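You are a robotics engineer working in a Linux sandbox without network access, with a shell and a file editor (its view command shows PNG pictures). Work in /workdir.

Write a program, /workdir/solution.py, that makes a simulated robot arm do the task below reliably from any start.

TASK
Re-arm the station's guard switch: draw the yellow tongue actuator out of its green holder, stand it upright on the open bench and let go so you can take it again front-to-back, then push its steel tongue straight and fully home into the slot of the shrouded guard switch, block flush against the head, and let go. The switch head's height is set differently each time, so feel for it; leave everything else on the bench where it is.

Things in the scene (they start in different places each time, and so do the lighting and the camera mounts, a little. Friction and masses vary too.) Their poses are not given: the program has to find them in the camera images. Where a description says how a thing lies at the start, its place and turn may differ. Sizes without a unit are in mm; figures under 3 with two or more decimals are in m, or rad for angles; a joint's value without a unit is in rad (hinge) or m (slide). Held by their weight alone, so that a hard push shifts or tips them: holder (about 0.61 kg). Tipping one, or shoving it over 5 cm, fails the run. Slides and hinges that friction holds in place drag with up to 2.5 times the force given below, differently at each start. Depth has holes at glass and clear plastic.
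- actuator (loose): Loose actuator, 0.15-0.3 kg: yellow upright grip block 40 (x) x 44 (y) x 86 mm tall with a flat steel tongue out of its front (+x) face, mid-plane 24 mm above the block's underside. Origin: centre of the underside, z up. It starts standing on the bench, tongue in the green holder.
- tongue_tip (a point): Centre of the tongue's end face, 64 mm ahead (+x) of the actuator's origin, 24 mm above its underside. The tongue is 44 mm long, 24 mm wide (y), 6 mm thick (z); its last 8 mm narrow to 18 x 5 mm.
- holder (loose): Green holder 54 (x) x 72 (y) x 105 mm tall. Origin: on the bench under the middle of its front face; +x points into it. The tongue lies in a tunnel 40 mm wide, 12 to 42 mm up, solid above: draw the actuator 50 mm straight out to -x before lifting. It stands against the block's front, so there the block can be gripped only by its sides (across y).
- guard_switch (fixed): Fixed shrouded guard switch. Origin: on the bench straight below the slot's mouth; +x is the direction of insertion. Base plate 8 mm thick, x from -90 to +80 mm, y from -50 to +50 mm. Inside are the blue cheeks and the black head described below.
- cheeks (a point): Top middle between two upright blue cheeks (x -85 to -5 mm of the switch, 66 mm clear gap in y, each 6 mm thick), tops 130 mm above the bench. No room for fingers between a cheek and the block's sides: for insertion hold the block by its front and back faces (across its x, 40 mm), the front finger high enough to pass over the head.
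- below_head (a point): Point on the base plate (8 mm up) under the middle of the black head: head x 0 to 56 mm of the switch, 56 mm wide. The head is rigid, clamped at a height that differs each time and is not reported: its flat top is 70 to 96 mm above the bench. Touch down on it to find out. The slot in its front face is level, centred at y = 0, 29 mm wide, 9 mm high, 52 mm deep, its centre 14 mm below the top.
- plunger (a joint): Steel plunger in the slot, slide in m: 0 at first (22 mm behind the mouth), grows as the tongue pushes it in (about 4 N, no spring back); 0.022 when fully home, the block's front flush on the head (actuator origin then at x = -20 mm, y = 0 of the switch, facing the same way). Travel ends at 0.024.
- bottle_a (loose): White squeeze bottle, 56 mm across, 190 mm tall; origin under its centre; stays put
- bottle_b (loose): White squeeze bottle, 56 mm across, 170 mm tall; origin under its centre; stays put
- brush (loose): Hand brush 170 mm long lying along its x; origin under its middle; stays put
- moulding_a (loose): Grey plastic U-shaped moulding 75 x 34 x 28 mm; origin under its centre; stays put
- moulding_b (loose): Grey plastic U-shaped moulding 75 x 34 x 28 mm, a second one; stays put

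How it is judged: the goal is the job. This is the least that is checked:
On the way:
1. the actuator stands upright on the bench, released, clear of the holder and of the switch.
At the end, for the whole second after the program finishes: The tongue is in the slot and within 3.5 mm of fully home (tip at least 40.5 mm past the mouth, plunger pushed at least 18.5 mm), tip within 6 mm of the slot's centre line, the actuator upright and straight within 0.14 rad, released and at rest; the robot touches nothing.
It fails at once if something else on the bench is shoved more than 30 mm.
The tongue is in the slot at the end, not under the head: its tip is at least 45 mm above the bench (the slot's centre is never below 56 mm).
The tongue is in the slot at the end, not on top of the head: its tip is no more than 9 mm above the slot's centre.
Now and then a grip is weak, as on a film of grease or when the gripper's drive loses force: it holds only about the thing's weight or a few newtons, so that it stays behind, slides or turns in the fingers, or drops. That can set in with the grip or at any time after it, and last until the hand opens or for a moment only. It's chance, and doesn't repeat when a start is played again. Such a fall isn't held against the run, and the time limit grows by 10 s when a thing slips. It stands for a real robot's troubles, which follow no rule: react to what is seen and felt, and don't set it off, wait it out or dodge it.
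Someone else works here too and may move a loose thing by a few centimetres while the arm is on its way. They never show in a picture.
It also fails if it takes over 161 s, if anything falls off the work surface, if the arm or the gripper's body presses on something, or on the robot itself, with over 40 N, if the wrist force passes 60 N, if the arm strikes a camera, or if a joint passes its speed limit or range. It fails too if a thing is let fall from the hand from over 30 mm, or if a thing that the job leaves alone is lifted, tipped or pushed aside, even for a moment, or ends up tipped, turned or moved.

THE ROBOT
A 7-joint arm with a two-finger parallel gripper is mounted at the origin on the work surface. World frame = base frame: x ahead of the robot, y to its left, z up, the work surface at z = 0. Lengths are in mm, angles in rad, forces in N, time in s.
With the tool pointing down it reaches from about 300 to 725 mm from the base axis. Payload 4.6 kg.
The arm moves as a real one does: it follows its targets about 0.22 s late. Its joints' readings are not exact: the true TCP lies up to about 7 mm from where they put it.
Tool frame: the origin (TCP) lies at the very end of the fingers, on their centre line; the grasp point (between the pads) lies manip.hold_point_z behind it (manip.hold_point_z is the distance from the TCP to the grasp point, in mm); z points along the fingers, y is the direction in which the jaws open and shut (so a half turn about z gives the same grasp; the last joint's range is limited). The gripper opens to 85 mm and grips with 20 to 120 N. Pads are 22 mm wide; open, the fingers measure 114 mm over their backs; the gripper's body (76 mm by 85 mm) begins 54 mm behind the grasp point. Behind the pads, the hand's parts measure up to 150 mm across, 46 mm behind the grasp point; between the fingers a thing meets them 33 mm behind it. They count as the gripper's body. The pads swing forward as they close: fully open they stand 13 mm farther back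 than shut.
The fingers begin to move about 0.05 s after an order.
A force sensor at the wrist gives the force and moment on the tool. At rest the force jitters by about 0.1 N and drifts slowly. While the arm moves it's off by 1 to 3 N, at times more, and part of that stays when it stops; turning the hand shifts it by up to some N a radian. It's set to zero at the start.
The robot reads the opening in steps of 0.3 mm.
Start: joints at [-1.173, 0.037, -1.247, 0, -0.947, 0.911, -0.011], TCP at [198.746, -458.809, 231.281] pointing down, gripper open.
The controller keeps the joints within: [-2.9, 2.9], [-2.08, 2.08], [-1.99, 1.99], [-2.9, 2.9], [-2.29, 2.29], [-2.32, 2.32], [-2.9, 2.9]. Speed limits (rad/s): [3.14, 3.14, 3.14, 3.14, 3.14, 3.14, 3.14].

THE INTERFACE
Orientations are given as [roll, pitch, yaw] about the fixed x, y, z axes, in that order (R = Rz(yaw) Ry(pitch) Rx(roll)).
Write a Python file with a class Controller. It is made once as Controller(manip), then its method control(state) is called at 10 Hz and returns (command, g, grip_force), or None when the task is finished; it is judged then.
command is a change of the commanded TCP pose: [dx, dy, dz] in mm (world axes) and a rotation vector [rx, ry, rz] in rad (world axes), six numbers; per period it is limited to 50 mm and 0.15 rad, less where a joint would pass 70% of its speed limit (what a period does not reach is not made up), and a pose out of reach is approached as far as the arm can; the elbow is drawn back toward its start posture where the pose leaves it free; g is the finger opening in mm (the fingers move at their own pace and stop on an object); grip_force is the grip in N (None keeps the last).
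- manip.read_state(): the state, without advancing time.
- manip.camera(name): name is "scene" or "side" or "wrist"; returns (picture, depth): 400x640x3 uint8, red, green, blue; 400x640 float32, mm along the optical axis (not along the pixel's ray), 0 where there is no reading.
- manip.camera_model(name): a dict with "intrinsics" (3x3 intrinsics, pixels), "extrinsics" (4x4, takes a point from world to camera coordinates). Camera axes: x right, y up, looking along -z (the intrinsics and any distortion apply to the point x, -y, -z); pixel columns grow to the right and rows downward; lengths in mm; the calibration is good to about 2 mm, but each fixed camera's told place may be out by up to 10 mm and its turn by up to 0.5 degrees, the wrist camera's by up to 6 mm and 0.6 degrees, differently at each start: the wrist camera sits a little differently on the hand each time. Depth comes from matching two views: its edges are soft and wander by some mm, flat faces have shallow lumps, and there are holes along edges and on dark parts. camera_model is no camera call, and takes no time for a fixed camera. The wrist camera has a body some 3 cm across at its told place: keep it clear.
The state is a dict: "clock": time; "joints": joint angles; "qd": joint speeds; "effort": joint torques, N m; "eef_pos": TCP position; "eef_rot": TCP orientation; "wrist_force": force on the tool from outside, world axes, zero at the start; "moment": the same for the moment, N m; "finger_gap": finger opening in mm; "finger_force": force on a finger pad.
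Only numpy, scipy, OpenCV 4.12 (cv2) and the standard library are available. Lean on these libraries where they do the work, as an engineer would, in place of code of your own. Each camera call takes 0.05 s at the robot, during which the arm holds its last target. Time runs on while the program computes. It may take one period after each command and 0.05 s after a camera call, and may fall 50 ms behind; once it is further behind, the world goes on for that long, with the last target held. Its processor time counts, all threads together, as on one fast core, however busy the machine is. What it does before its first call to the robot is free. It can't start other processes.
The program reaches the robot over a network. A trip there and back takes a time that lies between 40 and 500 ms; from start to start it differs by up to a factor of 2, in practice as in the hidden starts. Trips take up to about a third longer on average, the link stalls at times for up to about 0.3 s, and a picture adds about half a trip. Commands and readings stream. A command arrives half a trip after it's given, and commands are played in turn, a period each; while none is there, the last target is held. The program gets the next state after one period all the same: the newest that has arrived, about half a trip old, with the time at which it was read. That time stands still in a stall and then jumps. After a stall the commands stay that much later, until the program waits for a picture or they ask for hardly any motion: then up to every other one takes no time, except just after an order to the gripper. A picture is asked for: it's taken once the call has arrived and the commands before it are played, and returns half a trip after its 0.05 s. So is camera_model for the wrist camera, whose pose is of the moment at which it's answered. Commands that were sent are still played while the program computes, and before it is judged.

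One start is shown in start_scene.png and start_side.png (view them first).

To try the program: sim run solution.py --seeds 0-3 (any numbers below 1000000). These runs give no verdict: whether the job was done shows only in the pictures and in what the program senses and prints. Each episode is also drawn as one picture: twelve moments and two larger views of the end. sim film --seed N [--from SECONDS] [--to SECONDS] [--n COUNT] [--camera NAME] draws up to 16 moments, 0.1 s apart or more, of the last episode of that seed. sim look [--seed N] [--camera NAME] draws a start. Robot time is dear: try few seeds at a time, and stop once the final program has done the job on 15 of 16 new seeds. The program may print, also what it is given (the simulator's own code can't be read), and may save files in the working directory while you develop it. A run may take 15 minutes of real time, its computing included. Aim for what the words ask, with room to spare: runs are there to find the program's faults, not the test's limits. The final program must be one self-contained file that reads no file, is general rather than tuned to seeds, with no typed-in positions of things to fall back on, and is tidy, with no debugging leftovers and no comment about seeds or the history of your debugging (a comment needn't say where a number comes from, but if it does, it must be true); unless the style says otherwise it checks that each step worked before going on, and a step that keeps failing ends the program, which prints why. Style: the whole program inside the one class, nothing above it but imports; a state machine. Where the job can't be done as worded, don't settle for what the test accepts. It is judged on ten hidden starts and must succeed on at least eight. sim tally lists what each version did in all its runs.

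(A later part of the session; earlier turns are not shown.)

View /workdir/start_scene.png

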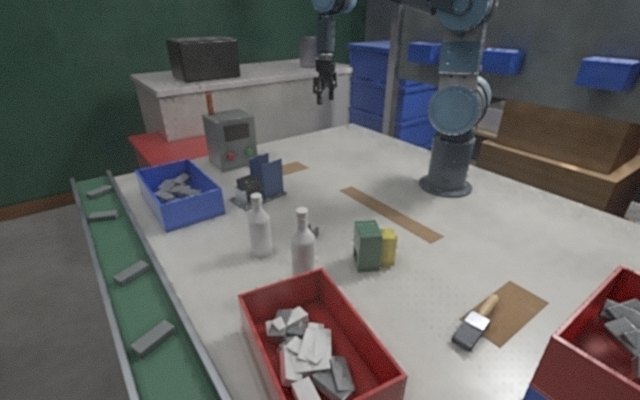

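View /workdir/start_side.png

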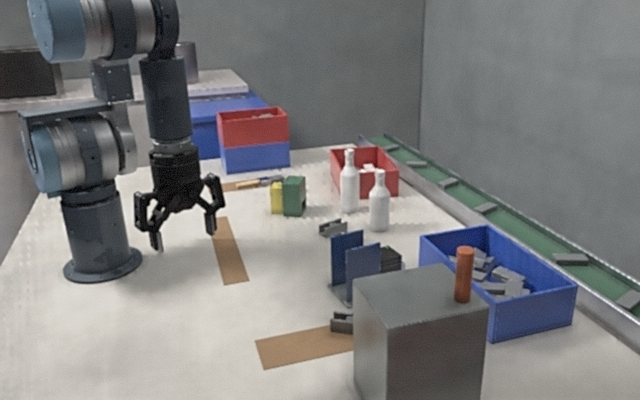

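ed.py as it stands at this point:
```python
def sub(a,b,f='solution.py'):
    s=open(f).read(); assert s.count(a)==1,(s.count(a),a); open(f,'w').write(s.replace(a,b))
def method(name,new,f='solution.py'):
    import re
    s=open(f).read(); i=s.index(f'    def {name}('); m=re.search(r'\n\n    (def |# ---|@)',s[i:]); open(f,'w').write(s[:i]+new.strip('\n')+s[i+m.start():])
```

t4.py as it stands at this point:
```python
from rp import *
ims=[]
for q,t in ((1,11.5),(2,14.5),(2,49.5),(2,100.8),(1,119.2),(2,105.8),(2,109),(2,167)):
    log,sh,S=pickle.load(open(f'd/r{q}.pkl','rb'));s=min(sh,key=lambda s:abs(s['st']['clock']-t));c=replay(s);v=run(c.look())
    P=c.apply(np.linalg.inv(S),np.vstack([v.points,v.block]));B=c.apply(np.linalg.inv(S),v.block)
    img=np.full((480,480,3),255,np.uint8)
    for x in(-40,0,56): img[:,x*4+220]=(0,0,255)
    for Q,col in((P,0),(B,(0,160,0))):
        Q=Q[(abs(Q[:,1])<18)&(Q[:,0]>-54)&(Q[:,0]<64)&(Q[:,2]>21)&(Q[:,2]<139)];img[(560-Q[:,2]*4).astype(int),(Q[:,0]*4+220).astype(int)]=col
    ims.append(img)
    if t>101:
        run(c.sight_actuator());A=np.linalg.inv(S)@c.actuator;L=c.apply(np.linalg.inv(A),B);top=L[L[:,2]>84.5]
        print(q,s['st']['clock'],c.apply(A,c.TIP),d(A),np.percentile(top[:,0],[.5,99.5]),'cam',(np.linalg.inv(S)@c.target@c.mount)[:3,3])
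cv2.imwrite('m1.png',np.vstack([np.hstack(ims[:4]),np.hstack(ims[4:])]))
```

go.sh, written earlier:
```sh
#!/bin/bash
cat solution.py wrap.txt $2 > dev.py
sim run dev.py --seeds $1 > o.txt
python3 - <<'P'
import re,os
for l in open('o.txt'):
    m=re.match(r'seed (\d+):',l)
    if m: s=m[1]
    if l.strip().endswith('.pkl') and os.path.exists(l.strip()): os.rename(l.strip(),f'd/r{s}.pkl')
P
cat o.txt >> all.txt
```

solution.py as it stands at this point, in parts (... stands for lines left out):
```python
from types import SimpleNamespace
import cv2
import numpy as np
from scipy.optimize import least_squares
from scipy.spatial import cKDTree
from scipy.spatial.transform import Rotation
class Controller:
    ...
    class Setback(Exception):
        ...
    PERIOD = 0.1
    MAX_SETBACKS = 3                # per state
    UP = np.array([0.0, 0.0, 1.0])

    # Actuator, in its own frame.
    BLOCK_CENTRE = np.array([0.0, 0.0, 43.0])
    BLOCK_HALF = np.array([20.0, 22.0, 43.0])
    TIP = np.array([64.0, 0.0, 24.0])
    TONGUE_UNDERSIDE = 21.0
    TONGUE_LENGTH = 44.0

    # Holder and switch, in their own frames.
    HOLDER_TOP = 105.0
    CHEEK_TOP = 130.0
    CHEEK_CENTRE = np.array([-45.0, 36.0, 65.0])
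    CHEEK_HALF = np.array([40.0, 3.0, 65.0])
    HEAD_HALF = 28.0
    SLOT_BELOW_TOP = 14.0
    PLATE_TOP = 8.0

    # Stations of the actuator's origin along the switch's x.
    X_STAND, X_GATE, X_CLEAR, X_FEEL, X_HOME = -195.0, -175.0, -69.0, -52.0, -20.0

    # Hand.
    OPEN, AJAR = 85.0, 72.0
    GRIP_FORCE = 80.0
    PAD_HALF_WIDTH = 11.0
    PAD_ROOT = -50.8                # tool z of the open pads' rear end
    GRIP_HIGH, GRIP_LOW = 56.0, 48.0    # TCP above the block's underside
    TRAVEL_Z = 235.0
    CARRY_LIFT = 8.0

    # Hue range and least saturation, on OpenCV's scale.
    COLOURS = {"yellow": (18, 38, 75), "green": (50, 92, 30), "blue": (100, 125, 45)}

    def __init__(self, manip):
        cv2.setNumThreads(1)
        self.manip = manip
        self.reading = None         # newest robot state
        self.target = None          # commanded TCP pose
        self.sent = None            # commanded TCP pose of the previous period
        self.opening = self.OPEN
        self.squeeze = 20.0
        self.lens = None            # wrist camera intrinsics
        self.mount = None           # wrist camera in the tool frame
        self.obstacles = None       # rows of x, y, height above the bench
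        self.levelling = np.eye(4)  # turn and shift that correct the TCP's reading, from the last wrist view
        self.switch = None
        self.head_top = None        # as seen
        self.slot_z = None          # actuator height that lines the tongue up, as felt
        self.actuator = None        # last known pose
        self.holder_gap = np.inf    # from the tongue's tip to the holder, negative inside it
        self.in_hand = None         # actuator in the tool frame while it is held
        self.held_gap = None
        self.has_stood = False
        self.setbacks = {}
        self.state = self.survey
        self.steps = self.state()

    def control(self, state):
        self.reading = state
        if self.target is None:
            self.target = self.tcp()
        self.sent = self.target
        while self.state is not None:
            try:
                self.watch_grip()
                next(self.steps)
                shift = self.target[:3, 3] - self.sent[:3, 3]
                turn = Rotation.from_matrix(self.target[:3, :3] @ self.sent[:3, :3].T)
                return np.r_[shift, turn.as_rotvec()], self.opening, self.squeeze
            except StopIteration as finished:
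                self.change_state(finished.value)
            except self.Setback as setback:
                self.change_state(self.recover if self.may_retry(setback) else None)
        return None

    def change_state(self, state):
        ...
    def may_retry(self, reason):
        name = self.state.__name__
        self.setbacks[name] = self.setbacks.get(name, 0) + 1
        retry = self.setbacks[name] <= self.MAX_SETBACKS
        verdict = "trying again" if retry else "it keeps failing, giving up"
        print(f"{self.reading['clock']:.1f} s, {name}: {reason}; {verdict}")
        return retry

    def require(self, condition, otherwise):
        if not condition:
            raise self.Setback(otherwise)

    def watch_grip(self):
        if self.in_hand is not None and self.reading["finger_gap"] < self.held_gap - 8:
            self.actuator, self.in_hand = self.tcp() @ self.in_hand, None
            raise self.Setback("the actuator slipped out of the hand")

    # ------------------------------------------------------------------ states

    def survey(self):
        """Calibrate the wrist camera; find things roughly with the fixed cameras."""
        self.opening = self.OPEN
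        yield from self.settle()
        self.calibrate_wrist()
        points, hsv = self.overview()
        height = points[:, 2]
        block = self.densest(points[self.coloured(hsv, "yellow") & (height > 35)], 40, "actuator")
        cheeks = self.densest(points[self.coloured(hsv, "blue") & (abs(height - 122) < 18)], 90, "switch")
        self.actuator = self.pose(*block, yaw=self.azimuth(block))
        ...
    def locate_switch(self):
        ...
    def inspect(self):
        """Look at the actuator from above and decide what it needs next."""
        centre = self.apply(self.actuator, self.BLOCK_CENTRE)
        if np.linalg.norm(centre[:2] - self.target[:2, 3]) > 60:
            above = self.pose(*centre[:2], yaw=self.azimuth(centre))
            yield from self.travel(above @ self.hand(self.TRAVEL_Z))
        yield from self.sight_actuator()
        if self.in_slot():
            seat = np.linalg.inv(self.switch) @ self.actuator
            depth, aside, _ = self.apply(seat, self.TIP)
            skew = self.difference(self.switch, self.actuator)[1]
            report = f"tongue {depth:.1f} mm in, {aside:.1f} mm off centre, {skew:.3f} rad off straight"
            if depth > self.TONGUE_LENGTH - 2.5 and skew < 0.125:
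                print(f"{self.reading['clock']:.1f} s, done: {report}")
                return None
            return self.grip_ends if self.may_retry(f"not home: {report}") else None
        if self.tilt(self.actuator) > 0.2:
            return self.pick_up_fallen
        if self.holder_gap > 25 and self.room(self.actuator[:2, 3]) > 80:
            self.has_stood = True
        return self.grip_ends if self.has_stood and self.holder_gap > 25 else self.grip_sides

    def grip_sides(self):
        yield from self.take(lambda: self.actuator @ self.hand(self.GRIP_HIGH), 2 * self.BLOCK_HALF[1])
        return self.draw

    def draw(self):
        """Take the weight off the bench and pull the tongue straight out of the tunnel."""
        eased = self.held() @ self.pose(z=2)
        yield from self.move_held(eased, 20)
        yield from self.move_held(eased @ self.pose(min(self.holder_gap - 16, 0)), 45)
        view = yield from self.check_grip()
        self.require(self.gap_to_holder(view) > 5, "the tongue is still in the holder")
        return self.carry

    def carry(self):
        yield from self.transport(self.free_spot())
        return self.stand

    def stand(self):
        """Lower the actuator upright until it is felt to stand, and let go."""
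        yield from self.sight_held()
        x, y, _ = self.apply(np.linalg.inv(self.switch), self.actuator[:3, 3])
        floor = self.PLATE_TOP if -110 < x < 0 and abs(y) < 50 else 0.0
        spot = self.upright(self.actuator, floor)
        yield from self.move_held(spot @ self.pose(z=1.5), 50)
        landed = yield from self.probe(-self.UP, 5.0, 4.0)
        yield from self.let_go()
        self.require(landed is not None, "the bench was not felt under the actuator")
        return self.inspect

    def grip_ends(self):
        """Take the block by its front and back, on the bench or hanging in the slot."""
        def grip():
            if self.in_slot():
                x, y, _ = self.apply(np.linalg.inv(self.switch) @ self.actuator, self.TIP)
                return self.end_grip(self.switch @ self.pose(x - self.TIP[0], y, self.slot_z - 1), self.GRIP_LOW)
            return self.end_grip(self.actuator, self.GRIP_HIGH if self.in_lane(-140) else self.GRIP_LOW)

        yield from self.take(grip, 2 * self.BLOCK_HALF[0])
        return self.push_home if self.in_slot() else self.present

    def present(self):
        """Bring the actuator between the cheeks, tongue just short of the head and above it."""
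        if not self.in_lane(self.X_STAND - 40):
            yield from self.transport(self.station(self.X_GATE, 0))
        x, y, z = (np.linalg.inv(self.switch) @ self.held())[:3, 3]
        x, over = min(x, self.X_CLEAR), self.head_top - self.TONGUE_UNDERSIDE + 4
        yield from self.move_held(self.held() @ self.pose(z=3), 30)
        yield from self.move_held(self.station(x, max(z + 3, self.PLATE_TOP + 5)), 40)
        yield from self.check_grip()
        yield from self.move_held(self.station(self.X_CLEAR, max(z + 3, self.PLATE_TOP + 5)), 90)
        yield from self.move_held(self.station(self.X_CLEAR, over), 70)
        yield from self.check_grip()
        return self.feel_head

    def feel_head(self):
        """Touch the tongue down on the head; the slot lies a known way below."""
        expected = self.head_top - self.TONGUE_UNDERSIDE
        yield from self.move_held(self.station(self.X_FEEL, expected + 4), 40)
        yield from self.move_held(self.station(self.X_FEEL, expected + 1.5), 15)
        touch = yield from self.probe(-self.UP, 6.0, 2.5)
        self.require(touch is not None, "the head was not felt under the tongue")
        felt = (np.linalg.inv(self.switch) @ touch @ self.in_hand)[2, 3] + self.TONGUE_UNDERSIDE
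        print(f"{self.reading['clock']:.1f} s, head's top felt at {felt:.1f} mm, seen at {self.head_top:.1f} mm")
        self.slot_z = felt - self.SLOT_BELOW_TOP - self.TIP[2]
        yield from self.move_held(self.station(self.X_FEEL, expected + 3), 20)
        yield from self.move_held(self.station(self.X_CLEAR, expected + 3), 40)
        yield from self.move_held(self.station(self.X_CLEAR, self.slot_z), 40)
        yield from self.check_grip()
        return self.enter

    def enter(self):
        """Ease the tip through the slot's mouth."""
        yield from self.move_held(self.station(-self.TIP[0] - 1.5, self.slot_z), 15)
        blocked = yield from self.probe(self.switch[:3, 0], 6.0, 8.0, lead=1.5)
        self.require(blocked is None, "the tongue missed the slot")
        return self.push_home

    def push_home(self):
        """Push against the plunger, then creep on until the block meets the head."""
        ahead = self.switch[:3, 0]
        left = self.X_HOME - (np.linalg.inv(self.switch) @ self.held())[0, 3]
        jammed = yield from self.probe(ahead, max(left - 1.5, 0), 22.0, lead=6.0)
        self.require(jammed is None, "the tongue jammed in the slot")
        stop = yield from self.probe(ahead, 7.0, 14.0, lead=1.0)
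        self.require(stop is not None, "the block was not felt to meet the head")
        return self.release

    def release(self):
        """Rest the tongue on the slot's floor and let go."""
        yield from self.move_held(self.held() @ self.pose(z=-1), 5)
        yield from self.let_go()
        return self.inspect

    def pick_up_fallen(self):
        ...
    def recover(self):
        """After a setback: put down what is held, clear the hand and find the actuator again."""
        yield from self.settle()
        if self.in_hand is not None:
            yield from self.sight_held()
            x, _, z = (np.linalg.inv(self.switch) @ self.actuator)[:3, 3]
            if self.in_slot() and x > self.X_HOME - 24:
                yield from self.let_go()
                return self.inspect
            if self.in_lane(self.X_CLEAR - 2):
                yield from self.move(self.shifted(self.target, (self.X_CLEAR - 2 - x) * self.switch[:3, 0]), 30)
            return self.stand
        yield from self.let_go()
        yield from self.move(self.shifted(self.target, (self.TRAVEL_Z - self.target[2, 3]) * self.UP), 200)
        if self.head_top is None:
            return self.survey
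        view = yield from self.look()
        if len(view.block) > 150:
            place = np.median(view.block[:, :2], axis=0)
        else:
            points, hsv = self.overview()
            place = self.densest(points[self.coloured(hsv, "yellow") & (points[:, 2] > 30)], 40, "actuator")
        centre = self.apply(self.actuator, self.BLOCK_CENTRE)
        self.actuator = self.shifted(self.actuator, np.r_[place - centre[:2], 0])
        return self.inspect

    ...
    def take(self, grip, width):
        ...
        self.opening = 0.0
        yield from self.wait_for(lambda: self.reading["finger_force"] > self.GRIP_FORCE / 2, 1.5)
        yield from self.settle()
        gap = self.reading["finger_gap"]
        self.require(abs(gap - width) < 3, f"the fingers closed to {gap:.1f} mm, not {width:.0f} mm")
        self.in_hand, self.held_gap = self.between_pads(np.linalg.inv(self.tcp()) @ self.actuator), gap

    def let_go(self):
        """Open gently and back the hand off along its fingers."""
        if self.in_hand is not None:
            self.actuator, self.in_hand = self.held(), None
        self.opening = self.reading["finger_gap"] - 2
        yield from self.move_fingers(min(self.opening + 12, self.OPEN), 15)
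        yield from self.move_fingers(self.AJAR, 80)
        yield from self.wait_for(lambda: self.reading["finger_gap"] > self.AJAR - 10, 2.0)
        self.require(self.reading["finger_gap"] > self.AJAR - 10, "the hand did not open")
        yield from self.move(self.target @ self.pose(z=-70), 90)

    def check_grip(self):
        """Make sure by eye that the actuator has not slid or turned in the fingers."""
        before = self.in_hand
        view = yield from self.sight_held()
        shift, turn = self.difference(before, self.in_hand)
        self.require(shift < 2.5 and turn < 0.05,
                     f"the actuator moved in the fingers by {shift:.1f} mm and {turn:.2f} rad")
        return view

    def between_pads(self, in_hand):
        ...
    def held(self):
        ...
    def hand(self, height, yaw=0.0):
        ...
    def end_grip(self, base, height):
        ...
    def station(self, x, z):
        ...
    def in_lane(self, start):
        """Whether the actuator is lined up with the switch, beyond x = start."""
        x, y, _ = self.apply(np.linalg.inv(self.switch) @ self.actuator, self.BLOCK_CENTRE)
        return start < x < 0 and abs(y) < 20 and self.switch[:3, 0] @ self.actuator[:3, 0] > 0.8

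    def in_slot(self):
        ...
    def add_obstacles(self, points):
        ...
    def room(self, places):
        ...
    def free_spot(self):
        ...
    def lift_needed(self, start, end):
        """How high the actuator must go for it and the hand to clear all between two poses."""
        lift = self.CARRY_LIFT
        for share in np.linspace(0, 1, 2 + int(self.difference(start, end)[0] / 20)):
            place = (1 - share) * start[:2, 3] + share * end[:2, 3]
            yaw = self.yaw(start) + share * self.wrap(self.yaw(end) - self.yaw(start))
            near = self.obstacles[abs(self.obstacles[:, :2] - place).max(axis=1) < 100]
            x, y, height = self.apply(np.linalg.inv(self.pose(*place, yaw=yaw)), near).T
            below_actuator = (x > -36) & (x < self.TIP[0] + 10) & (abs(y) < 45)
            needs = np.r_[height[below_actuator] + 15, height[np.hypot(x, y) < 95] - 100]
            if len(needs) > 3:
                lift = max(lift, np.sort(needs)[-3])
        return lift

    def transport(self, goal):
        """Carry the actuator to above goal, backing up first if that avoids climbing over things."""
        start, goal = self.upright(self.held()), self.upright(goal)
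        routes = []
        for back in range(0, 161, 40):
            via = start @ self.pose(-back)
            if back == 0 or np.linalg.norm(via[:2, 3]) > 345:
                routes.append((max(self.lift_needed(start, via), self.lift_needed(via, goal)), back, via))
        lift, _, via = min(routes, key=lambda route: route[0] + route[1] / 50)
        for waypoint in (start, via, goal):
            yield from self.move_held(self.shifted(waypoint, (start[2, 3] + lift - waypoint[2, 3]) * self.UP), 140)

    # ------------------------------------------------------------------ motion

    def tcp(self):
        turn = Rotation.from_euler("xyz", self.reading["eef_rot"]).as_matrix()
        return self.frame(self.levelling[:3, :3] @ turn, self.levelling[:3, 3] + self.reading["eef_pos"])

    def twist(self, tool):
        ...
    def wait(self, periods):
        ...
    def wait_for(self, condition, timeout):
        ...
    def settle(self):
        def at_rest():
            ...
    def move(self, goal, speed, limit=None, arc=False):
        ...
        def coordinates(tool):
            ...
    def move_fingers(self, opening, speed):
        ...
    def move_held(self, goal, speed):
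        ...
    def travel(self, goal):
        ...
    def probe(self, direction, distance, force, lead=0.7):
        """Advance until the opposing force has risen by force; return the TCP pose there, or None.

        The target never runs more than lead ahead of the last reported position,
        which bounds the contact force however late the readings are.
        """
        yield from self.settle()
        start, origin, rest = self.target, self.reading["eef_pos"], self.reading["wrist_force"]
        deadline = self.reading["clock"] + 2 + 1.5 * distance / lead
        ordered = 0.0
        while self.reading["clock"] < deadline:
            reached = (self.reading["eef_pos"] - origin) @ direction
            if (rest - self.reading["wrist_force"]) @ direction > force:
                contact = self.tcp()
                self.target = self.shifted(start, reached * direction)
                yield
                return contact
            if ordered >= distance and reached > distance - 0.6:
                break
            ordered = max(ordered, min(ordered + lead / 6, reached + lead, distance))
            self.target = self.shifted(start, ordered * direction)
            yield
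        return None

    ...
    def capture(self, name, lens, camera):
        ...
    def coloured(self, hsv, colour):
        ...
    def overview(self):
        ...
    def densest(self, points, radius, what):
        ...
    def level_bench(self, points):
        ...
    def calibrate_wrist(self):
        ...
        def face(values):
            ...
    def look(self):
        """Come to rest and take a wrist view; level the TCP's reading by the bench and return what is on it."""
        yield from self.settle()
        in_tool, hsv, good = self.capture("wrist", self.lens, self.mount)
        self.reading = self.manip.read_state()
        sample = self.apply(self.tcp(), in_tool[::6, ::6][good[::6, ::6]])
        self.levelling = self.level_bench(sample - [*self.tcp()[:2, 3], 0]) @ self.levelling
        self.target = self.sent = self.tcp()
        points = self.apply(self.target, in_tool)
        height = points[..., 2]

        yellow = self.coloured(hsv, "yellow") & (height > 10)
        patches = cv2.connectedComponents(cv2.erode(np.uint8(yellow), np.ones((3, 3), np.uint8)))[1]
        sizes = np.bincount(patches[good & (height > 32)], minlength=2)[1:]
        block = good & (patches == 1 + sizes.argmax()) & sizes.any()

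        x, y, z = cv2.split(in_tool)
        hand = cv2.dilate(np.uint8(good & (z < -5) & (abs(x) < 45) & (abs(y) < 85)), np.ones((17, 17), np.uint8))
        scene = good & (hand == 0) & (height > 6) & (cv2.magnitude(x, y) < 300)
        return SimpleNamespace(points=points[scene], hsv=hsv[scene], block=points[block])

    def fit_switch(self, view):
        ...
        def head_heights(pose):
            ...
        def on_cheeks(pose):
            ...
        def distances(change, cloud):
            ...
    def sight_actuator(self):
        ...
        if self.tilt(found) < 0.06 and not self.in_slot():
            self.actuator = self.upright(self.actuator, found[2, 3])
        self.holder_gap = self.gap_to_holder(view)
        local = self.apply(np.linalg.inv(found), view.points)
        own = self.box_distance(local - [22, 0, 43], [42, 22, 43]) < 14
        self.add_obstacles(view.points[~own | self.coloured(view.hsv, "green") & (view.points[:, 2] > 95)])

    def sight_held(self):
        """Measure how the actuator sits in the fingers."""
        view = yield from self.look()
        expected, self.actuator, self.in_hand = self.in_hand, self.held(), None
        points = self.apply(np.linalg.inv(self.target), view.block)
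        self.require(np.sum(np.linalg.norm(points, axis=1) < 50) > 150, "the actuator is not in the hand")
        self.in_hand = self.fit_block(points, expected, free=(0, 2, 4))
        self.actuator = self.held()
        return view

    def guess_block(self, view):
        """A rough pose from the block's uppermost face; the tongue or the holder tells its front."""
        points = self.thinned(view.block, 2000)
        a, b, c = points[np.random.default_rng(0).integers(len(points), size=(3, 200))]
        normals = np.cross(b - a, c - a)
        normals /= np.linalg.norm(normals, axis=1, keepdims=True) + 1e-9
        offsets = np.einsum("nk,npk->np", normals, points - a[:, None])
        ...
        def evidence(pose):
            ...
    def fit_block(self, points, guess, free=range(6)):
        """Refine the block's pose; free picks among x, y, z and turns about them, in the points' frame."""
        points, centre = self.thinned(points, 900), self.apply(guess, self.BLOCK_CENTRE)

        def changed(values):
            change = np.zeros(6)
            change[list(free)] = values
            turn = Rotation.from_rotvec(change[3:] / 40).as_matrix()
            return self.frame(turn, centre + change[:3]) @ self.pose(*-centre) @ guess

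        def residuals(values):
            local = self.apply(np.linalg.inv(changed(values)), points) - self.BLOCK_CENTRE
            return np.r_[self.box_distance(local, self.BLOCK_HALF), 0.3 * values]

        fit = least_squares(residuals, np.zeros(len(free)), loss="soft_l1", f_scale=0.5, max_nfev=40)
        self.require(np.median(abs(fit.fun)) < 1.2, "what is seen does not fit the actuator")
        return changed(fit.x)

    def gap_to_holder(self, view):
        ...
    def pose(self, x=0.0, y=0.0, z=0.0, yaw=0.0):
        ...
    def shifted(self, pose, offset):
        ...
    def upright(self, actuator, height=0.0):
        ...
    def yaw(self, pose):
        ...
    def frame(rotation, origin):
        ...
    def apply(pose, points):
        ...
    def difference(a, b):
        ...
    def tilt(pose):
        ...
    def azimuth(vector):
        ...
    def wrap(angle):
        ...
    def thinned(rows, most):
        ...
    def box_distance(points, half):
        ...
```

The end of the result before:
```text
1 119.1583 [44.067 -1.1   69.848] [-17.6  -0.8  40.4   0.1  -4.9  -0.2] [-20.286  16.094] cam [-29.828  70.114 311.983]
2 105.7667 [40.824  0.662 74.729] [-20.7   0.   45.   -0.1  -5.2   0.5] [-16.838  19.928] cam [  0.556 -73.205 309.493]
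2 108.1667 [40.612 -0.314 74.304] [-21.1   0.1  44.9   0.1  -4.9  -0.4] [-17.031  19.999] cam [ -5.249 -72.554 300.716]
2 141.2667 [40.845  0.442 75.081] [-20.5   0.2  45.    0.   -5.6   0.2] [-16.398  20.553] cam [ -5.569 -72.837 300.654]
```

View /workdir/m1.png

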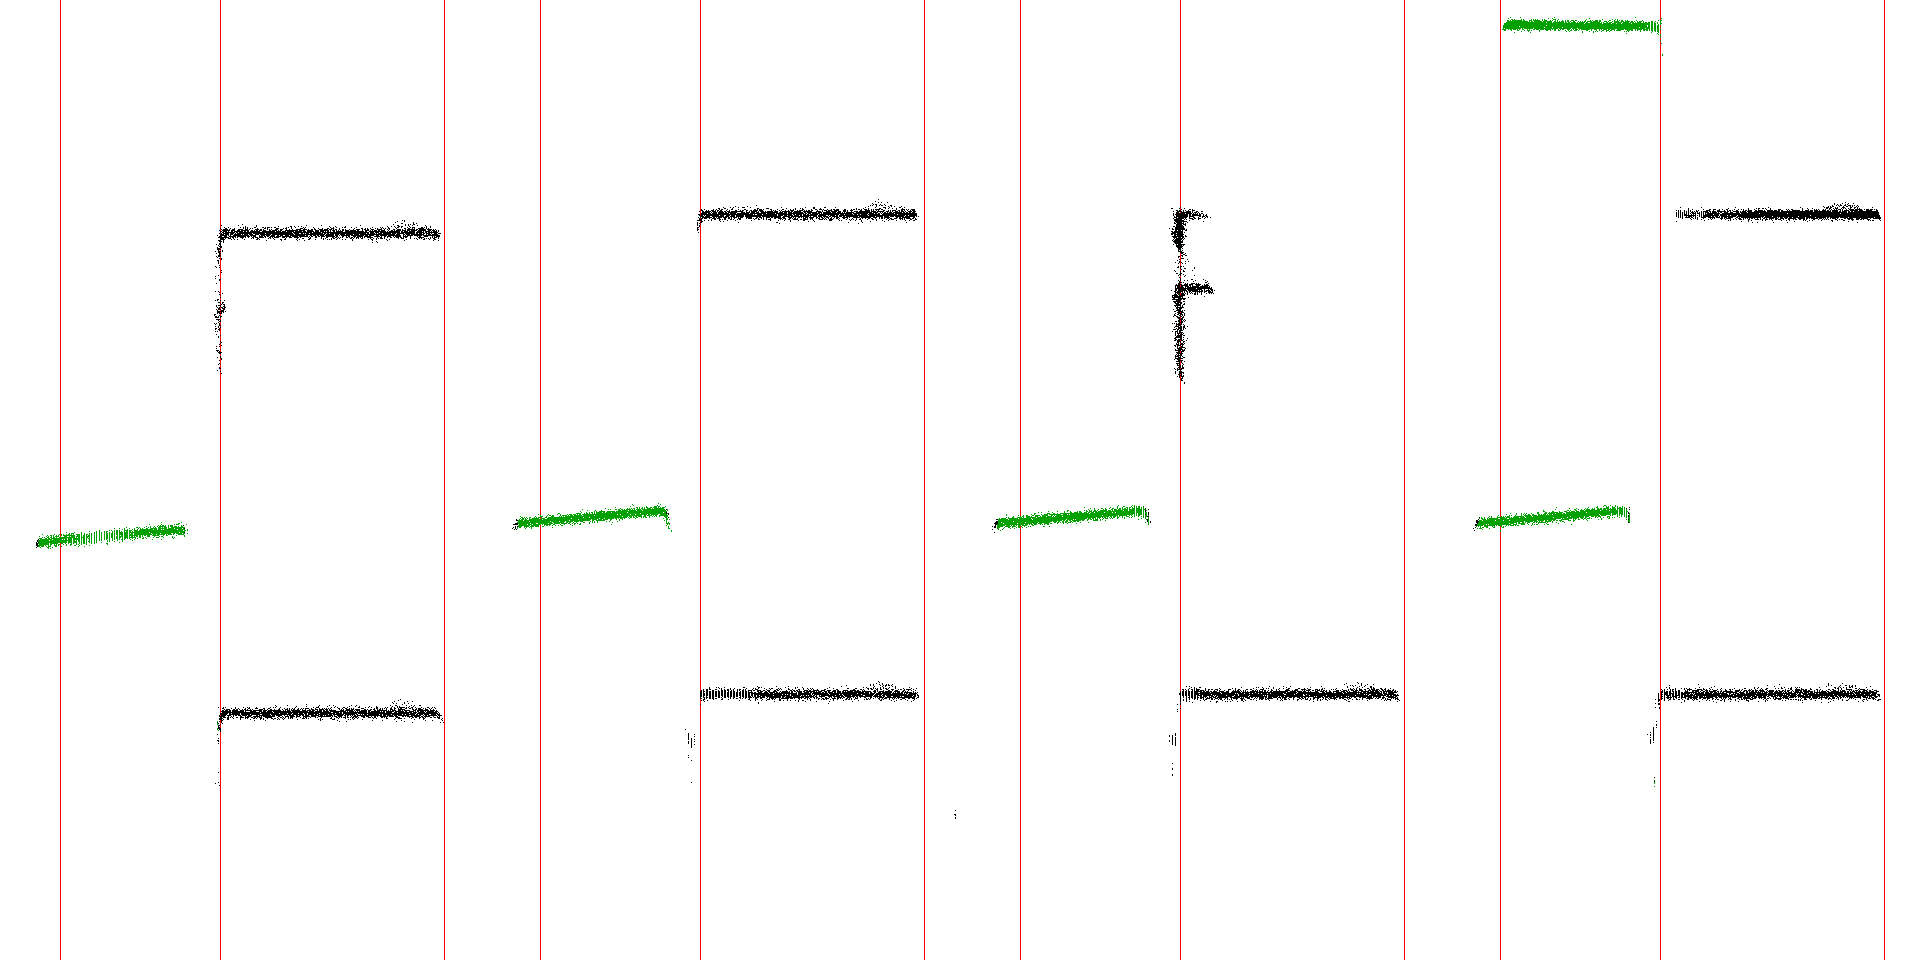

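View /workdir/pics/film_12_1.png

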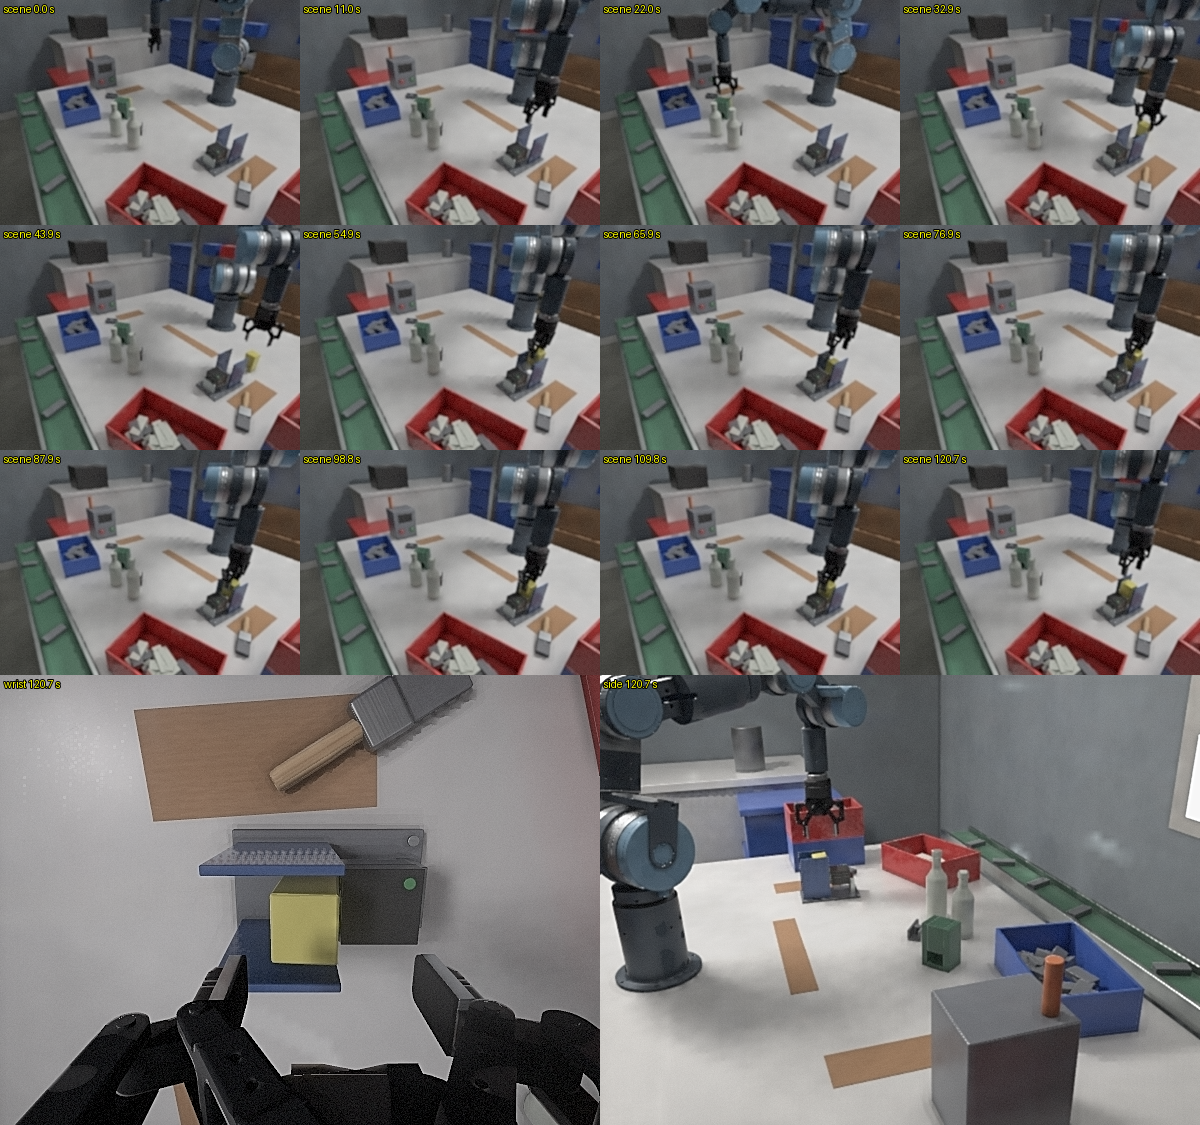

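```bash
cd /workdir; python3 - <<'E'
from ed import *
sub("    CARRY_LIFT = 8.0\n","    CARRY_LIFT, ARRIVAL_LIFT = 36.0, 18.0\n")
sub("    TONGUE_LENGTH = 44.0\n","")
sub("    PLATE_TOP = 8.0\n","""    PLATE_TOP = 8.0
    # Let go, the block leans back as far as the slot's play allows, its lower edge on the head.
    HANGING_DEPTH = 41.8
""")
sub("depth > self.TONGUE_LENGTH - 2.5","depth > self.HANGING_DEPTH - 1")
sub("        self.held_gap = None\n","        self.held_gap = None\n        self.last_firm = None       # when the grip was last felt to be firm\n")
method('watch_grip','''
    def watch_grip(self):
        if self.in_hand is None:
            return
        if self.reading["finger_gap"] < self.held_gap - 8:
            self.actuator, self.in_hand = self.tcp() @ self.in_hand, None
            raise self.Setback("the actuator slipped out of the hand")
        if self.reading["finger_force"] > self.GRIP_FORCE / 4:
            self.last_firm = self.reading["clock"]
        if self.state in (self.draw, self.carry, self.present, self.feel_head):
            self.require(self.reading["clock"] - self.last_firm < 0.7, "the grip has lost its force")
''')
method('stand','''
    def stand(self):
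        """Lower the actuator until it is felt to stand, and let go; a slight lean rights itself."""
        yield from self.sight_held()
        x, y, _ = self.apply(np.linalg.inv(self.switch), self.actuator[:3, 3])
        floor = self.PLATE_TOP if -110 < x < 0 and abs(y) < 50 else 0.0
        if self.tilt(self.actuator) > 0.25:
            yield from self.move(self.shifted(self.target, 8 * self.UP), 40)
            yield from self.move_held(self.upright(self.actuator, floor + 12), 40)
            yield from self.sight_held()
        yield from self.set_down(floor)
        return self.inspect
''')
method('grip_ends','''
    def grip_ends(self):
        """Take the block by its front and back, standing or hanging in the slot."""
        def grip():
            if self.in_slot():
                x, y, _ = self.apply(self.seat(self.actuator), self.TIP)
                return self.end_grip(self.station(x - self.TIP[0], self.slot_z - 1.5, y), self.GRIP_LOW)
            return self.end_grip(self.actuator, self.GRIP_HIGH if self.in_lane(-170) else self.GRIP_LOW)

        yield from self.take(grip)
        if not self.in_slot():
            return self.present
        yield from self.sight_held()
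        yield from self.move_held(self.station(self.seat(self.held())[0, 3], self.slot_z, self.slot_y), 5)
        return self.push_home
''')
method('present','''
    def present(self):
        """Bring the actuator between the cheeks, tongue just short of the head and above it."""
        if not self.in_lane(self.X_STAND - 40):
            yield from self.transport(self.station(self.X_GATE, 0))
        x, _, z = self.seat(self.held())[:3, 3]
        over = self.head_top - self.TONGUE_UNDERSIDE + 4
        yield from self.move_held(self.station(min(x, self.X_CLEAR), z + 1), 40)
        yield from self.move_held(self.station(min(x, self.X_CLEAR), over), 80)
        yield from self.move_held(self.station(self.X_CLEAR, over), 90)
        yield from self.check_grip()
        return self.feel_head
''')
method('feel_head','''
    def feel_head(self):
        """Touch the tongue down on the head; the slot lies a known way below."""
        expected = self.head_top - self.TONGUE_UNDERSIDE
        blocked = yield from self.probe(self.switch[:3, 0], self.X_FEEL - self.X_CLEAR - 4, 8.0, lead=5.0)
        self.require(blocked is None, "the tongue did not pass over the head")
        yield from self.move_held(self.station(self.X_FEEL, expected + 1.5), 15)
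        touch = yield from self.probe(-self.UP, 5.0, 2.0)
        self.require(touch is not None, "the head was not felt under the tongue")
        felt = self.seat(touch @ self.in_hand)[2, 3] + self.TONGUE_UNDERSIDE
        yield from self.move_held(self.station(self.X_FEEL, expected + 3), 20)
        yield from self.move_held(self.station(self.X_CLEAR, expected + 3), 40)
        yield from self.check_grip(1.0)
        self.say(f"the head's top is felt at {felt:.1f} mm, seen at {self.head_top:.1f} mm")
        self.slot_z = felt - self.SLOT_BELOW_TOP - self.TIP[2]
        return self.enter
''')
method('enter','''
    def enter(self):
        """Ease the tongue's tip and shoulders through the mouth, searching round it if they catch."""
        for aside, higher in ((0, 0), (2, 0), (-2, 0), (0, 1.3), (0, -1.3)):
            outside = self.station(self.X_CLEAR, self.slot_z + higher, aside)
            yield from self.move_held(outside, 40)
            yield from self.check_grip()
            yield from self.move_held(outside @ self.pose(3), 15)
            if (yield from self.probe(self.switch[:3, 0], 12.0, 7.0, lead=3.5)) is None:
                self.slot_y, self.slot_z = aside, self.slot_z + higher
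                return self.push_home
            self.say("the tongue caught at the slot's mouth")
            yield from self.move_held(outside, 30)
        raise self.Setback("the tongue does not go into the slot")
''')
method('push_home','''
    def push_home(self):
        """Push the plunger in until the block is felt to meet the head."""
        stop = yield from self.probe(self.switch[:3, 0], 45.0, 16.0, lead=5.0)
        self.require(stop is not None, "the block was not felt to meet the head")
        short = self.X_HOME - self.seat(stop @ self.in_hand)[0, 3]
        self.require(short < 2, f"the tongue jammed {short:.1f} mm short of home")
        return self.release
''')
sub('''        yield from self.take(lambda: self.actuator @ self.hand(self.GRIP_HIGH), 2 * self.BLOCK_HALF[1])''','''        yield from self.take(lambda: self.actuator @ self.hand(self.GRIP_HIGH))''')
sub('''        """Take the weight off the bench and pull the tongue straight out of the tunnel."""
        eased = self.held() @ self.pose(z=2)
        yield from self.move_held(eased, 20)
        yield from self.move_held(eased @ self.pose''','''        """Pull the tongue straight out of the holder's tunnel."""
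        yield from self.move_held(self.held() @ self.pose''')
method('take','''
    def take(self, grip):
        """Hover over grip() until a fresh look confirms it; go down, close and take the weight."""
        self.opening, self.squeeze = self.AJAR, self.LIGHT_FORCE
        for _ in range(4):
            planned = grip()
            yield from self.travel(planned @ self.pose(z=-62))
            yield from self.sight_actuator()
            shift, turn = self.difference(planned, grip())
            if shift < 6 and turn < 0.1:
                break
        else:
            raise self.Setback("the actuator is somewhere else at every look")
        in_hand = self.between_pads(np.linalg.inv(grip()) @ self.actuator)
        width = 2 * abs(in_hand[1, :3]) @ self.BLOCK_HALF
        yield from self.move(grip() @ self.pose(z=-45), 90)
        yield from self.move(grip(), 60, limit=20.0)
        self.opening = width + 6
        yield from self.wait(2)
        yield from self.move_fingers(width - 4, 30)
        self.opening = 0.0
        yield from self.wait(2)
        self.squeeze = self.GRIP_FORCE
        yield from self.move(self.shifted(self.target, 1.8 * self.UP), 20)
        yield from self.wait_for(lambda: self.reading["finger_force"] > self.GRIP_FORCE * 0.7, 1.2)
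        gap, force = self.reading["finger_gap"], self.reading["finger_force"]
        self.require(abs(gap - width) < 3, f"the fingers closed to {gap:.1f} mm, not {width:.0f} mm")
        self.require(force > self.GRIP_FORCE / 4, f"the fingers grip with only {force:.0f} N")
        self.in_hand, self.held_gap, self.last_firm = in_hand, gap, self.reading["clock"]

    def set_down(self, floor):
        held = self.held()
        lowest = self.apply(held, self.BLOCK_CENTRE)[2] - abs(held[2, :3]) @ self.BLOCK_HALF
        yield from self.move(self.shifted(self.target, min(floor + 1.3 - lowest, 0) * self.UP), 50)
        if (yield from self.probe(-self.UP, 3.5, 2.5)) is None:
            self.say("the actuator is down, but it gives way in the fingers")
        yield from self.let_go()
''')
sub('''self.opening = self.reading["finger_gap"] - 2
        yield from self.move_fingers(min(self.opening + 12, self.OPEN), 15)
        yield from self.move_fingers(self.AJAR, 80)''','''self.opening, self.squeeze = self.reading["finger_gap"], self.LIGHT_FORCE
        yield from self.move_fingers(min(self.opening + 18, self.AJAR), speed)
        self.opening = self.AJAR''')
sub("def let_go(self):","def let_go(self, speed=30):")
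sub('''self.pose(z=-1), 5)
        yield from self.let_go()''','''self.pose(z=-1), 5)
        yield from self.let_go(10)''')
sub('''                yield from self.let_go()
                return self.inspect
            if self.in_lane(self.X_CLEAR - 2):''','''                return self.release
            if self.in_lane(-125):''')
sub("x, _, z = (np.linalg.inv(self.switch) @ self.actuator)[:3, 3]","x = self.seat(self.actuator)[0, 3]")
sub("x > self.X_HOME - 24","x > self.X_HOME - 12")
sub("    GRIP_FORCE = 80.0\n","    LIGHT_FORCE, GRIP_FORCE = 20.0, 80.0\n")
sub("self.squeeze = 20.0","self.squeeze = self.LIGHT_FORCE")
sub("def check_grip(self):","def check_grip(self, tolerance=3.0):")
sub("shift < 2.5 and turn < 0.05","shift < tolerance and turn < 0.05")
sub("        self.slot_z = None          # actuator height that lines the tongue up, as felt\n","        self.slot_y = self.slot_z = None    # actuator's place that lines the tongue up, as felt\n")
method('station','''
    def station(self, x, z, y=0.0):
        return self.switch @ self.pose(x, y, z)

    def seat(self, pose):
        """A pose in the switch's frame."""
        return np.linalg.inv(self.switch) @ pose
''')
s=open('solution.py').read()
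s=s.replace("self.apply(np.linalg.inv(self.switch) @ self.actuator,","self.apply(self.seat(self.actuator),")
open('solution.py','w').write(s)
sub('''            seat = np.linalg.inv(self.switch) @ self.actuator
            depth, aside, _ = self.apply(seat, self.TIP)''','''            depth, aside, _ = self.apply(self.seat(self.actuator), self.TIP)''')
sub("self.apply(np.linalg.inv(self.switch), self.actuator[:3, 3])","self.seat(self.actuator)[:3, 3]")
sub('''print(f"{self.reading['clock']:.1f} s, done: {report}")''','''self.say(f"done: {report}")''')
sub('''        verdict = "trying again" if retry else "it keeps failing, giving up"
        print(f"{self.reading['clock']:.1f} s, {name}: {reason}; {verdict}")
        return retry
''','''        self.say(f"{reason}; " + ("trying again" if retry else "this step keeps failing, so I stop"))
        return retry

    def say(self, message):
        print(f"{self.reading['clock']:.1f} s, {self.state.__name__}: {message}")
''')
sub('''            if ordered >= distance and reached > distance - 0.6:
                break
            ordered = max(ordered, min(ordered + lead / 6, reached + lead, distance))''','''            if reached > distance:
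                break
            ordered = max(ordered, min(ordered + lead / 6, reached + lead))''')
sub("2 + 1.5 * distance / lead","2 + 2 * distance / lead")
sub('''        self.levelling = self.level_bench(sample - [*self.tcp()[:2, 3], 0]) @ self.levelling
        self.target = self.sent = self.tcp()
        points = self.apply(self.target, in_tool)
''','''        strain = np.eye(4) if self.in_hand is None else np.linalg.inv(self.tcp()) @ self.target
        self.levelling = self.level_bench(sample - [*self.tcp()[:2, 3], 0]) @ self.levelling
        self.target = self.sent = self.tcp() @ strain
        points = self.apply(self.tcp(), in_tool)
''')
sub("        lift = self.CARRY_LIFT\n","        lift = self.ARRIVAL_LIFT\n")
method('transport','''
    def transport(self, goal):
        """Carry the actuator to above goal, backing up first if that avoids climbing over things."""
        start = self.upright(self.held())
        routes = []
        for back in range(0, 161, 40):
            via = start @ self.pose(-back)
            if back == 0 or np.linalg.norm(via[:2, 3]) > 345:
                arrival = self.lift_needed(via, goal)
                lift = max(self.lift_needed(start, via), arrival, self.CARRY_LIFT)
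                routes.append((lift + back / 50, [(start, lift), (via, lift), (goal, arrival)]))
        for waypoint, lift in min(routes, key=lambda route: route[0])[1]:
            yield from self.move_held(self.upright(waypoint, lift), 140)
''')
method('sight_held','''
    def sight_held(self):
        """Measure how the actuator sits in the fingers."""
        view = yield from self.look()
        points = self.apply(np.linalg.inv(self.tcp()), view.block)
        if np.sum(np.linalg.norm(points, axis=1) < 50) < 150:
            self.actuator, self.in_hand = self.held(), None
            raise self.Setback("the actuator is not in the hand")
        self.in_hand = self.fit_block(points, self.in_hand, free=(0, 2, 4))
        self.actuator = self.held()
        return view
''')
sub('''        return changed(fit.x)
''','''
        # Along an axis whose faces are out of sight, only the outline tells where the block is.
        local = self.apply(np.linalg.inv(changed(fit.x)), points) - self.BLOCK_CENTRE
        low, high = np.percentile(local, [1, 99], axis=0)
        on_faces = np.mean((local < low + 1) | (local > high - 1), axis=0)
        outlined = (high - low > 2 * self.BLOCK_HALF - 6) & (on_faces < 0.13) & (len(free) == 6)
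        return changed(fit.x) @ self.pose(*np.where(outlined, (low + high) / 2, 0))
''')
E
python3 t4.py; time ./go.sh 2-5; cat o.txt
```

```text
1 119.1583 [42.047  0.983 69.677] [-19.7   1.3  40.3   0.1  -4.9  -0.2] [-18.251  18.128] cam [-29.828  70.114 311.983]
2 105.7667 [42.607 -1.343 74.895] [-18.9  -2.   45.1  -0.1  -5.2   0.5] [-18.611  18.156] cam [  0.556 -73.205 309.493]
2 108.1667 [42.263 -2.255 74.445] [-19.4  -1.8  45.1   0.1  -4.9  -0.4] [-18.701  18.328] cam [ -5.249 -72.554 300.716]
2 141.2667 [42.894 -1.492 75.28 ] [-18.5  -1.7  45.2   0.   -5.6   0.2] [-18.449  18.501] cam [ -5.569 -72.837 300.654]
seed 2: ran (86.53 s, 0.11 s of it while the program computed)
  peaks (forces smoothed over 0.04 s; joint_speed as a share of its limit): {'wrist_N': 33.52, 'joint_speed': 0.41}
  printed:
    # 0.0 end survey F0 [  73.09  -18.03 -143.19]
    # 14.5 end locate_switch F3 [ 624.3 -241.5    0.     0.     0.   -17.7]
    # 20.2 end inspect F2 (array([535.3, 202.6,  -0.1,   0. ,   0. ,  -1.1]), np.float64(-39.9))
    # 27.0 end grip_sides F15 ('inhand', array([  0.,   0.,  56., 180.,   0.,   0.]), 42.7, 81)
    # 30.2 end draw F9 ('inhand', array([  1.4,   0. ,  56.9, 180. ,   0.1,   0. ]), 42.7, 81)
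    # 33.8 end carry F4 ('inhand', array([  1.4,   0. ,  56.9, 180. ,   0.1,   0. ]), 42.7, 81)
    # 41.7 end stand F15 
    # 43.5 end inspect F1 (array([ 439.8, -181.5,   -0.1,    0. ,    0. ,  -16.3]), inf)
    # 51.0 end grip_ends F15 ('inhand', array([  0.,  -0.,  48., 180.,   0., -90.]), 39.2, 78)
    # 55.8 end present F18 ('inhand', array([  -0. ,    0. ,   48.5, -179.9,    0. ,  -90. ]), 39.2, 80)
    64.6 s, feel_head: the head's top is felt at 86.6 mm, seen at 86.4 mm
    # 64.6 end feel_head F11 ('inhand', array([  0.1,   0. ,  48.5, 179.9,   0. , -90. ]), 39.2, 80)
    # 71.5 end enter F3 ('inhand', array([  0.3,   0. ,  48.5, 179.8,   0. , -90. ]), 39.2, 80)
    # 79.1 end push_home F18 ('inhand', array([  0.3,   0. ,  48.5, 179.8,   0. , -90. ]), 39.2, 82)
    # 83.1 end release F34 
    84.9 s, inspect: done: tongue 42.8 mm in, -1.8 mm off centre, 0.094 rad off straight
    # 84.9 end inspect F1 (array([ 606.1, -237.2,   45.1,    0.1,   -5.4,  -18. ]), inf)
    d/r_319560.pkl
seed 3: ran (89.24 s)
  peaks (forces smoothed over 0.04 s; joint_speed as a share of its limit): {'wrist_N': 27.08, 'joint_speed': 0.39}
  printed:
    # 0.0 end survey F0 [  68.34  -17.57 -140.48]
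    # 13.0 end locate_switch F3 [442.6 299.9   0.    0.    0.  -13.2]
    # 18.4 end inspect F3 (array([ 465.4, -326.3,    0.1,    0. ,    0. ,    3.4]), np.float64(-39.6))
    # 25.5 end grip_sides F15 ('inhand', array([ -0.,   0.,  56., 180.,   0.,   0.]), 42.7, 81)
    # 28.7 end draw F10 ('inhand', array([  1.4,   0. ,  56.7, 180. ,  -0. ,   0. ]), 42.7, 81)
    # 34.5 end carry F4 ('inhand', array([  1.4,   0. ,  56.7, 180. ,  -0. ,   0. ]), 42.7, 81)
    # 43.3 end stand F13 
    # 45.0 end inspect F1 (array([252.3, 343.4,  -0.1,   0. ,   0. , -13. ]), inf)
    # 52.6 end grip_ends F17 ('inhand', array([  0.,   0.,  48., 180.,   0.,  90.]), 39.2, 78)
    # 57.5 end present F17 ('inhand', array([  0.6,   0. ,  48.4, 180. ,   0. ,  90. ]), 39.2, 80)
    66.6 s, feel_head: the head's top is felt at 95.2 mm, seen at 94.9 mm
    # 66.6 end feel_head F11 ('inhand', array([  0.4,   0. ,  48.5, 179.9,   0. ,  90. ]), 39.2, 80)
    # 73.5 end enter F3 ('inhand', array([   0.7,    0. ,   48.5, -179.9,    0. ,   90. ]), 39.2, 80)
    # 81.9 end push_home F18 ('inhand', array([   0.7,    0. ,   48.5, -179.9,    0. ,   90. ]), 39.2, 81)
    # 85.9 end release F28 
    87.7 s, inspect: done: tongue 41.8 mm in, -0.1 mm off centre, 0.086 rad off straight
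    # 87.7 end inspect F2 (array([423.1, 304.2,  53.6,   0.1,  -4.9, -13.1]), inf)
    d/r_329332.pkl
seed 4: ran (91.67 s, 0.05 s of it while the program computed)
  peaks (forces smoothed over 0.04 s; joint_speed as a share of its limit): {'wrist_N': 33.1, 'joint_speed': 0.42}
  printed:
    # 0.0 end survey F0 [  67.38  -17.42 -147.56]
    # 14.2 end locate_switch F5 [ 644.2 -232.5    0.     0.     0.   -12.5]
    # 20.0 end inspect F4 (array([535.1, 305.8,   0. ,   0. ,   0. , -30.1]), np.float64(-39.9))
    # 27.5 end grip_sides F15 ('inhand', array([  0.,   0.,  56., 180.,   0.,   0.]), 42.7, 81)
    # 30.6 end draw F11 ('inhand', array([  1.1,   0. ,  56.8, 180. ,  -0.1,   0. ]), 42.7, 79)
    # 36.2 end carry F4 ('inhand', array([  1.1,   0. ,  56.8, 180. ,  -0.1,   0. ]), 42.7, 79)
    # 45.5 end stand F9 
    # 47.8 end inspect F2 (array([ 455.5, -189.6,    0.1,    0. ,    0. ,  -12.7]), inf)
    # 55.4 end grip_ends F14 ('inhand', array([   0.,    0.,   48., -180.,    0.,  -90.]), 39.2, 79)
    # 60.1 end present F15 ('inhand', array([ -1.4,   0. ,  48.4, 180. ,   0. , -90. ]), 39.2, 80)
    68.9 s, feel_head: the head's top is felt at 79.9 mm, seen at 79.7 mm
    # 68.9 end feel_head F10 ('inhand', array([ -1.3,   0. ,  48.4, 179.9,   0. , -90. ]), 39.2, 80)
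    # 75.8 end enter F3 ('inhand', array([  -1.7,    0. ,   48.4, -179.8,    0. ,  -90. ]), 39.2, 80)
    # 84.1 end push_home F19 ('inhand', array([  -1.7,    0. ,   48.4, -179.8,    0. ,  -90. ]), 39.2, 82)
    # 88.1 end release F34 
    90.1 s, inspect: done: tongue 42.6 mm in, -2.0 mm off centre, 0.090 rad off straight
    # 90.1 end inspect F2 (array([ 625.2, -230.7,   38.5,   -0.3,   -5.1,  -12.3]), inf)
    d/r_552106.pkl
seed 5: ran (92.58 s, 0.07 s of it while the program computed)
  peaks (forces smoothed over 0.04 s; joint_speed as a share of its limit): {'wrist_N': 28.56, 'joint_speed': 0.39}
  printed:
    # 0.0 end survey F0 [  64.68  -18.83 -145.3 ]
    # 13.1 end locate_switch F5 [532.6 364.8   0.    0.    0.  -18. ]
    # 18.8 end inspect F4 (array([ 569.5, -343.9,    0. ,    0. ,    0. ,    3.8]), np.float64(-39.5))
    # 25.8 end grip_sides F14 ('inhand', array([  0.,   0.,  56., 180.,   0.,   0.]), 42.7, 83)
    # 29.0 end draw F13 ('inhand', array([  0.8,   0. ,  56.6, 180. ,  -0. ,   0. ]), 42.7, 81)
    # 36.2 end carry F4 ('inhand', array([  0.8,   0. ,  56.6, 180. ,  -0. ,   0. ]), 42.7, 81)
    # 45.8 end stand F13 
    # 48.1 end inspect F2 (array([346.7, 424. ,   0. ,   0. ,   0. , -19. ]), inf)
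    # 55.7 end grip_ends F15 ('inhand', array([  0.,   0.,  48., 180.,   0.,  90.]), 39.2, 75)
    # 60.8 end present F43 ('inhand', array([   0.5,    0. ,   48.3, -180. ,    0. ,   90. ]), 39.2, 80)
    70.5 s, feel_head: the head's top is felt at 92.1 mm, seen at 91.9 mm
    # 70.5 end feel_head F12 ('inhand', array([   0.6,    0. ,   48.3, -179.9,    0. ,   90. ]), 39.2, 80)
    # 77.3 end enter F4 ('inhand', array([   0.6,    0. ,   48.3, -179.9,    0. ,   90. ]), 39.2, 80)
    # 85.2 end push_home F17 ('inhand', array([   0.6,    0. ,   48.3, -179.9,    0. ,   90. ]), 39.2, 82)
    # 89.2 end release F28 
    91.0 s, inspect: done: tongue 42.1 mm in, -0.8 mm off centre, 0.089 rad off straight
    # 91.0 end inspect F4 (array([514. , 370.8,  50.7,  -0.1,  -5. , -18.7]), inf)
    d/r_243834.pkl
seed 2 drawn, picture: /workdir/pics/film_16_2.png
seed 3 drawn, picture: /workdir/pics/film_16_3.png
seed 4 drawn, picture: /workdir/pics/film_16_4.png
seed 5 drawn, picture: /workdir/pics/film_16_5.png
4 run

real	1m19.363s
user	0m0.092s
sys	0m0.016s
```

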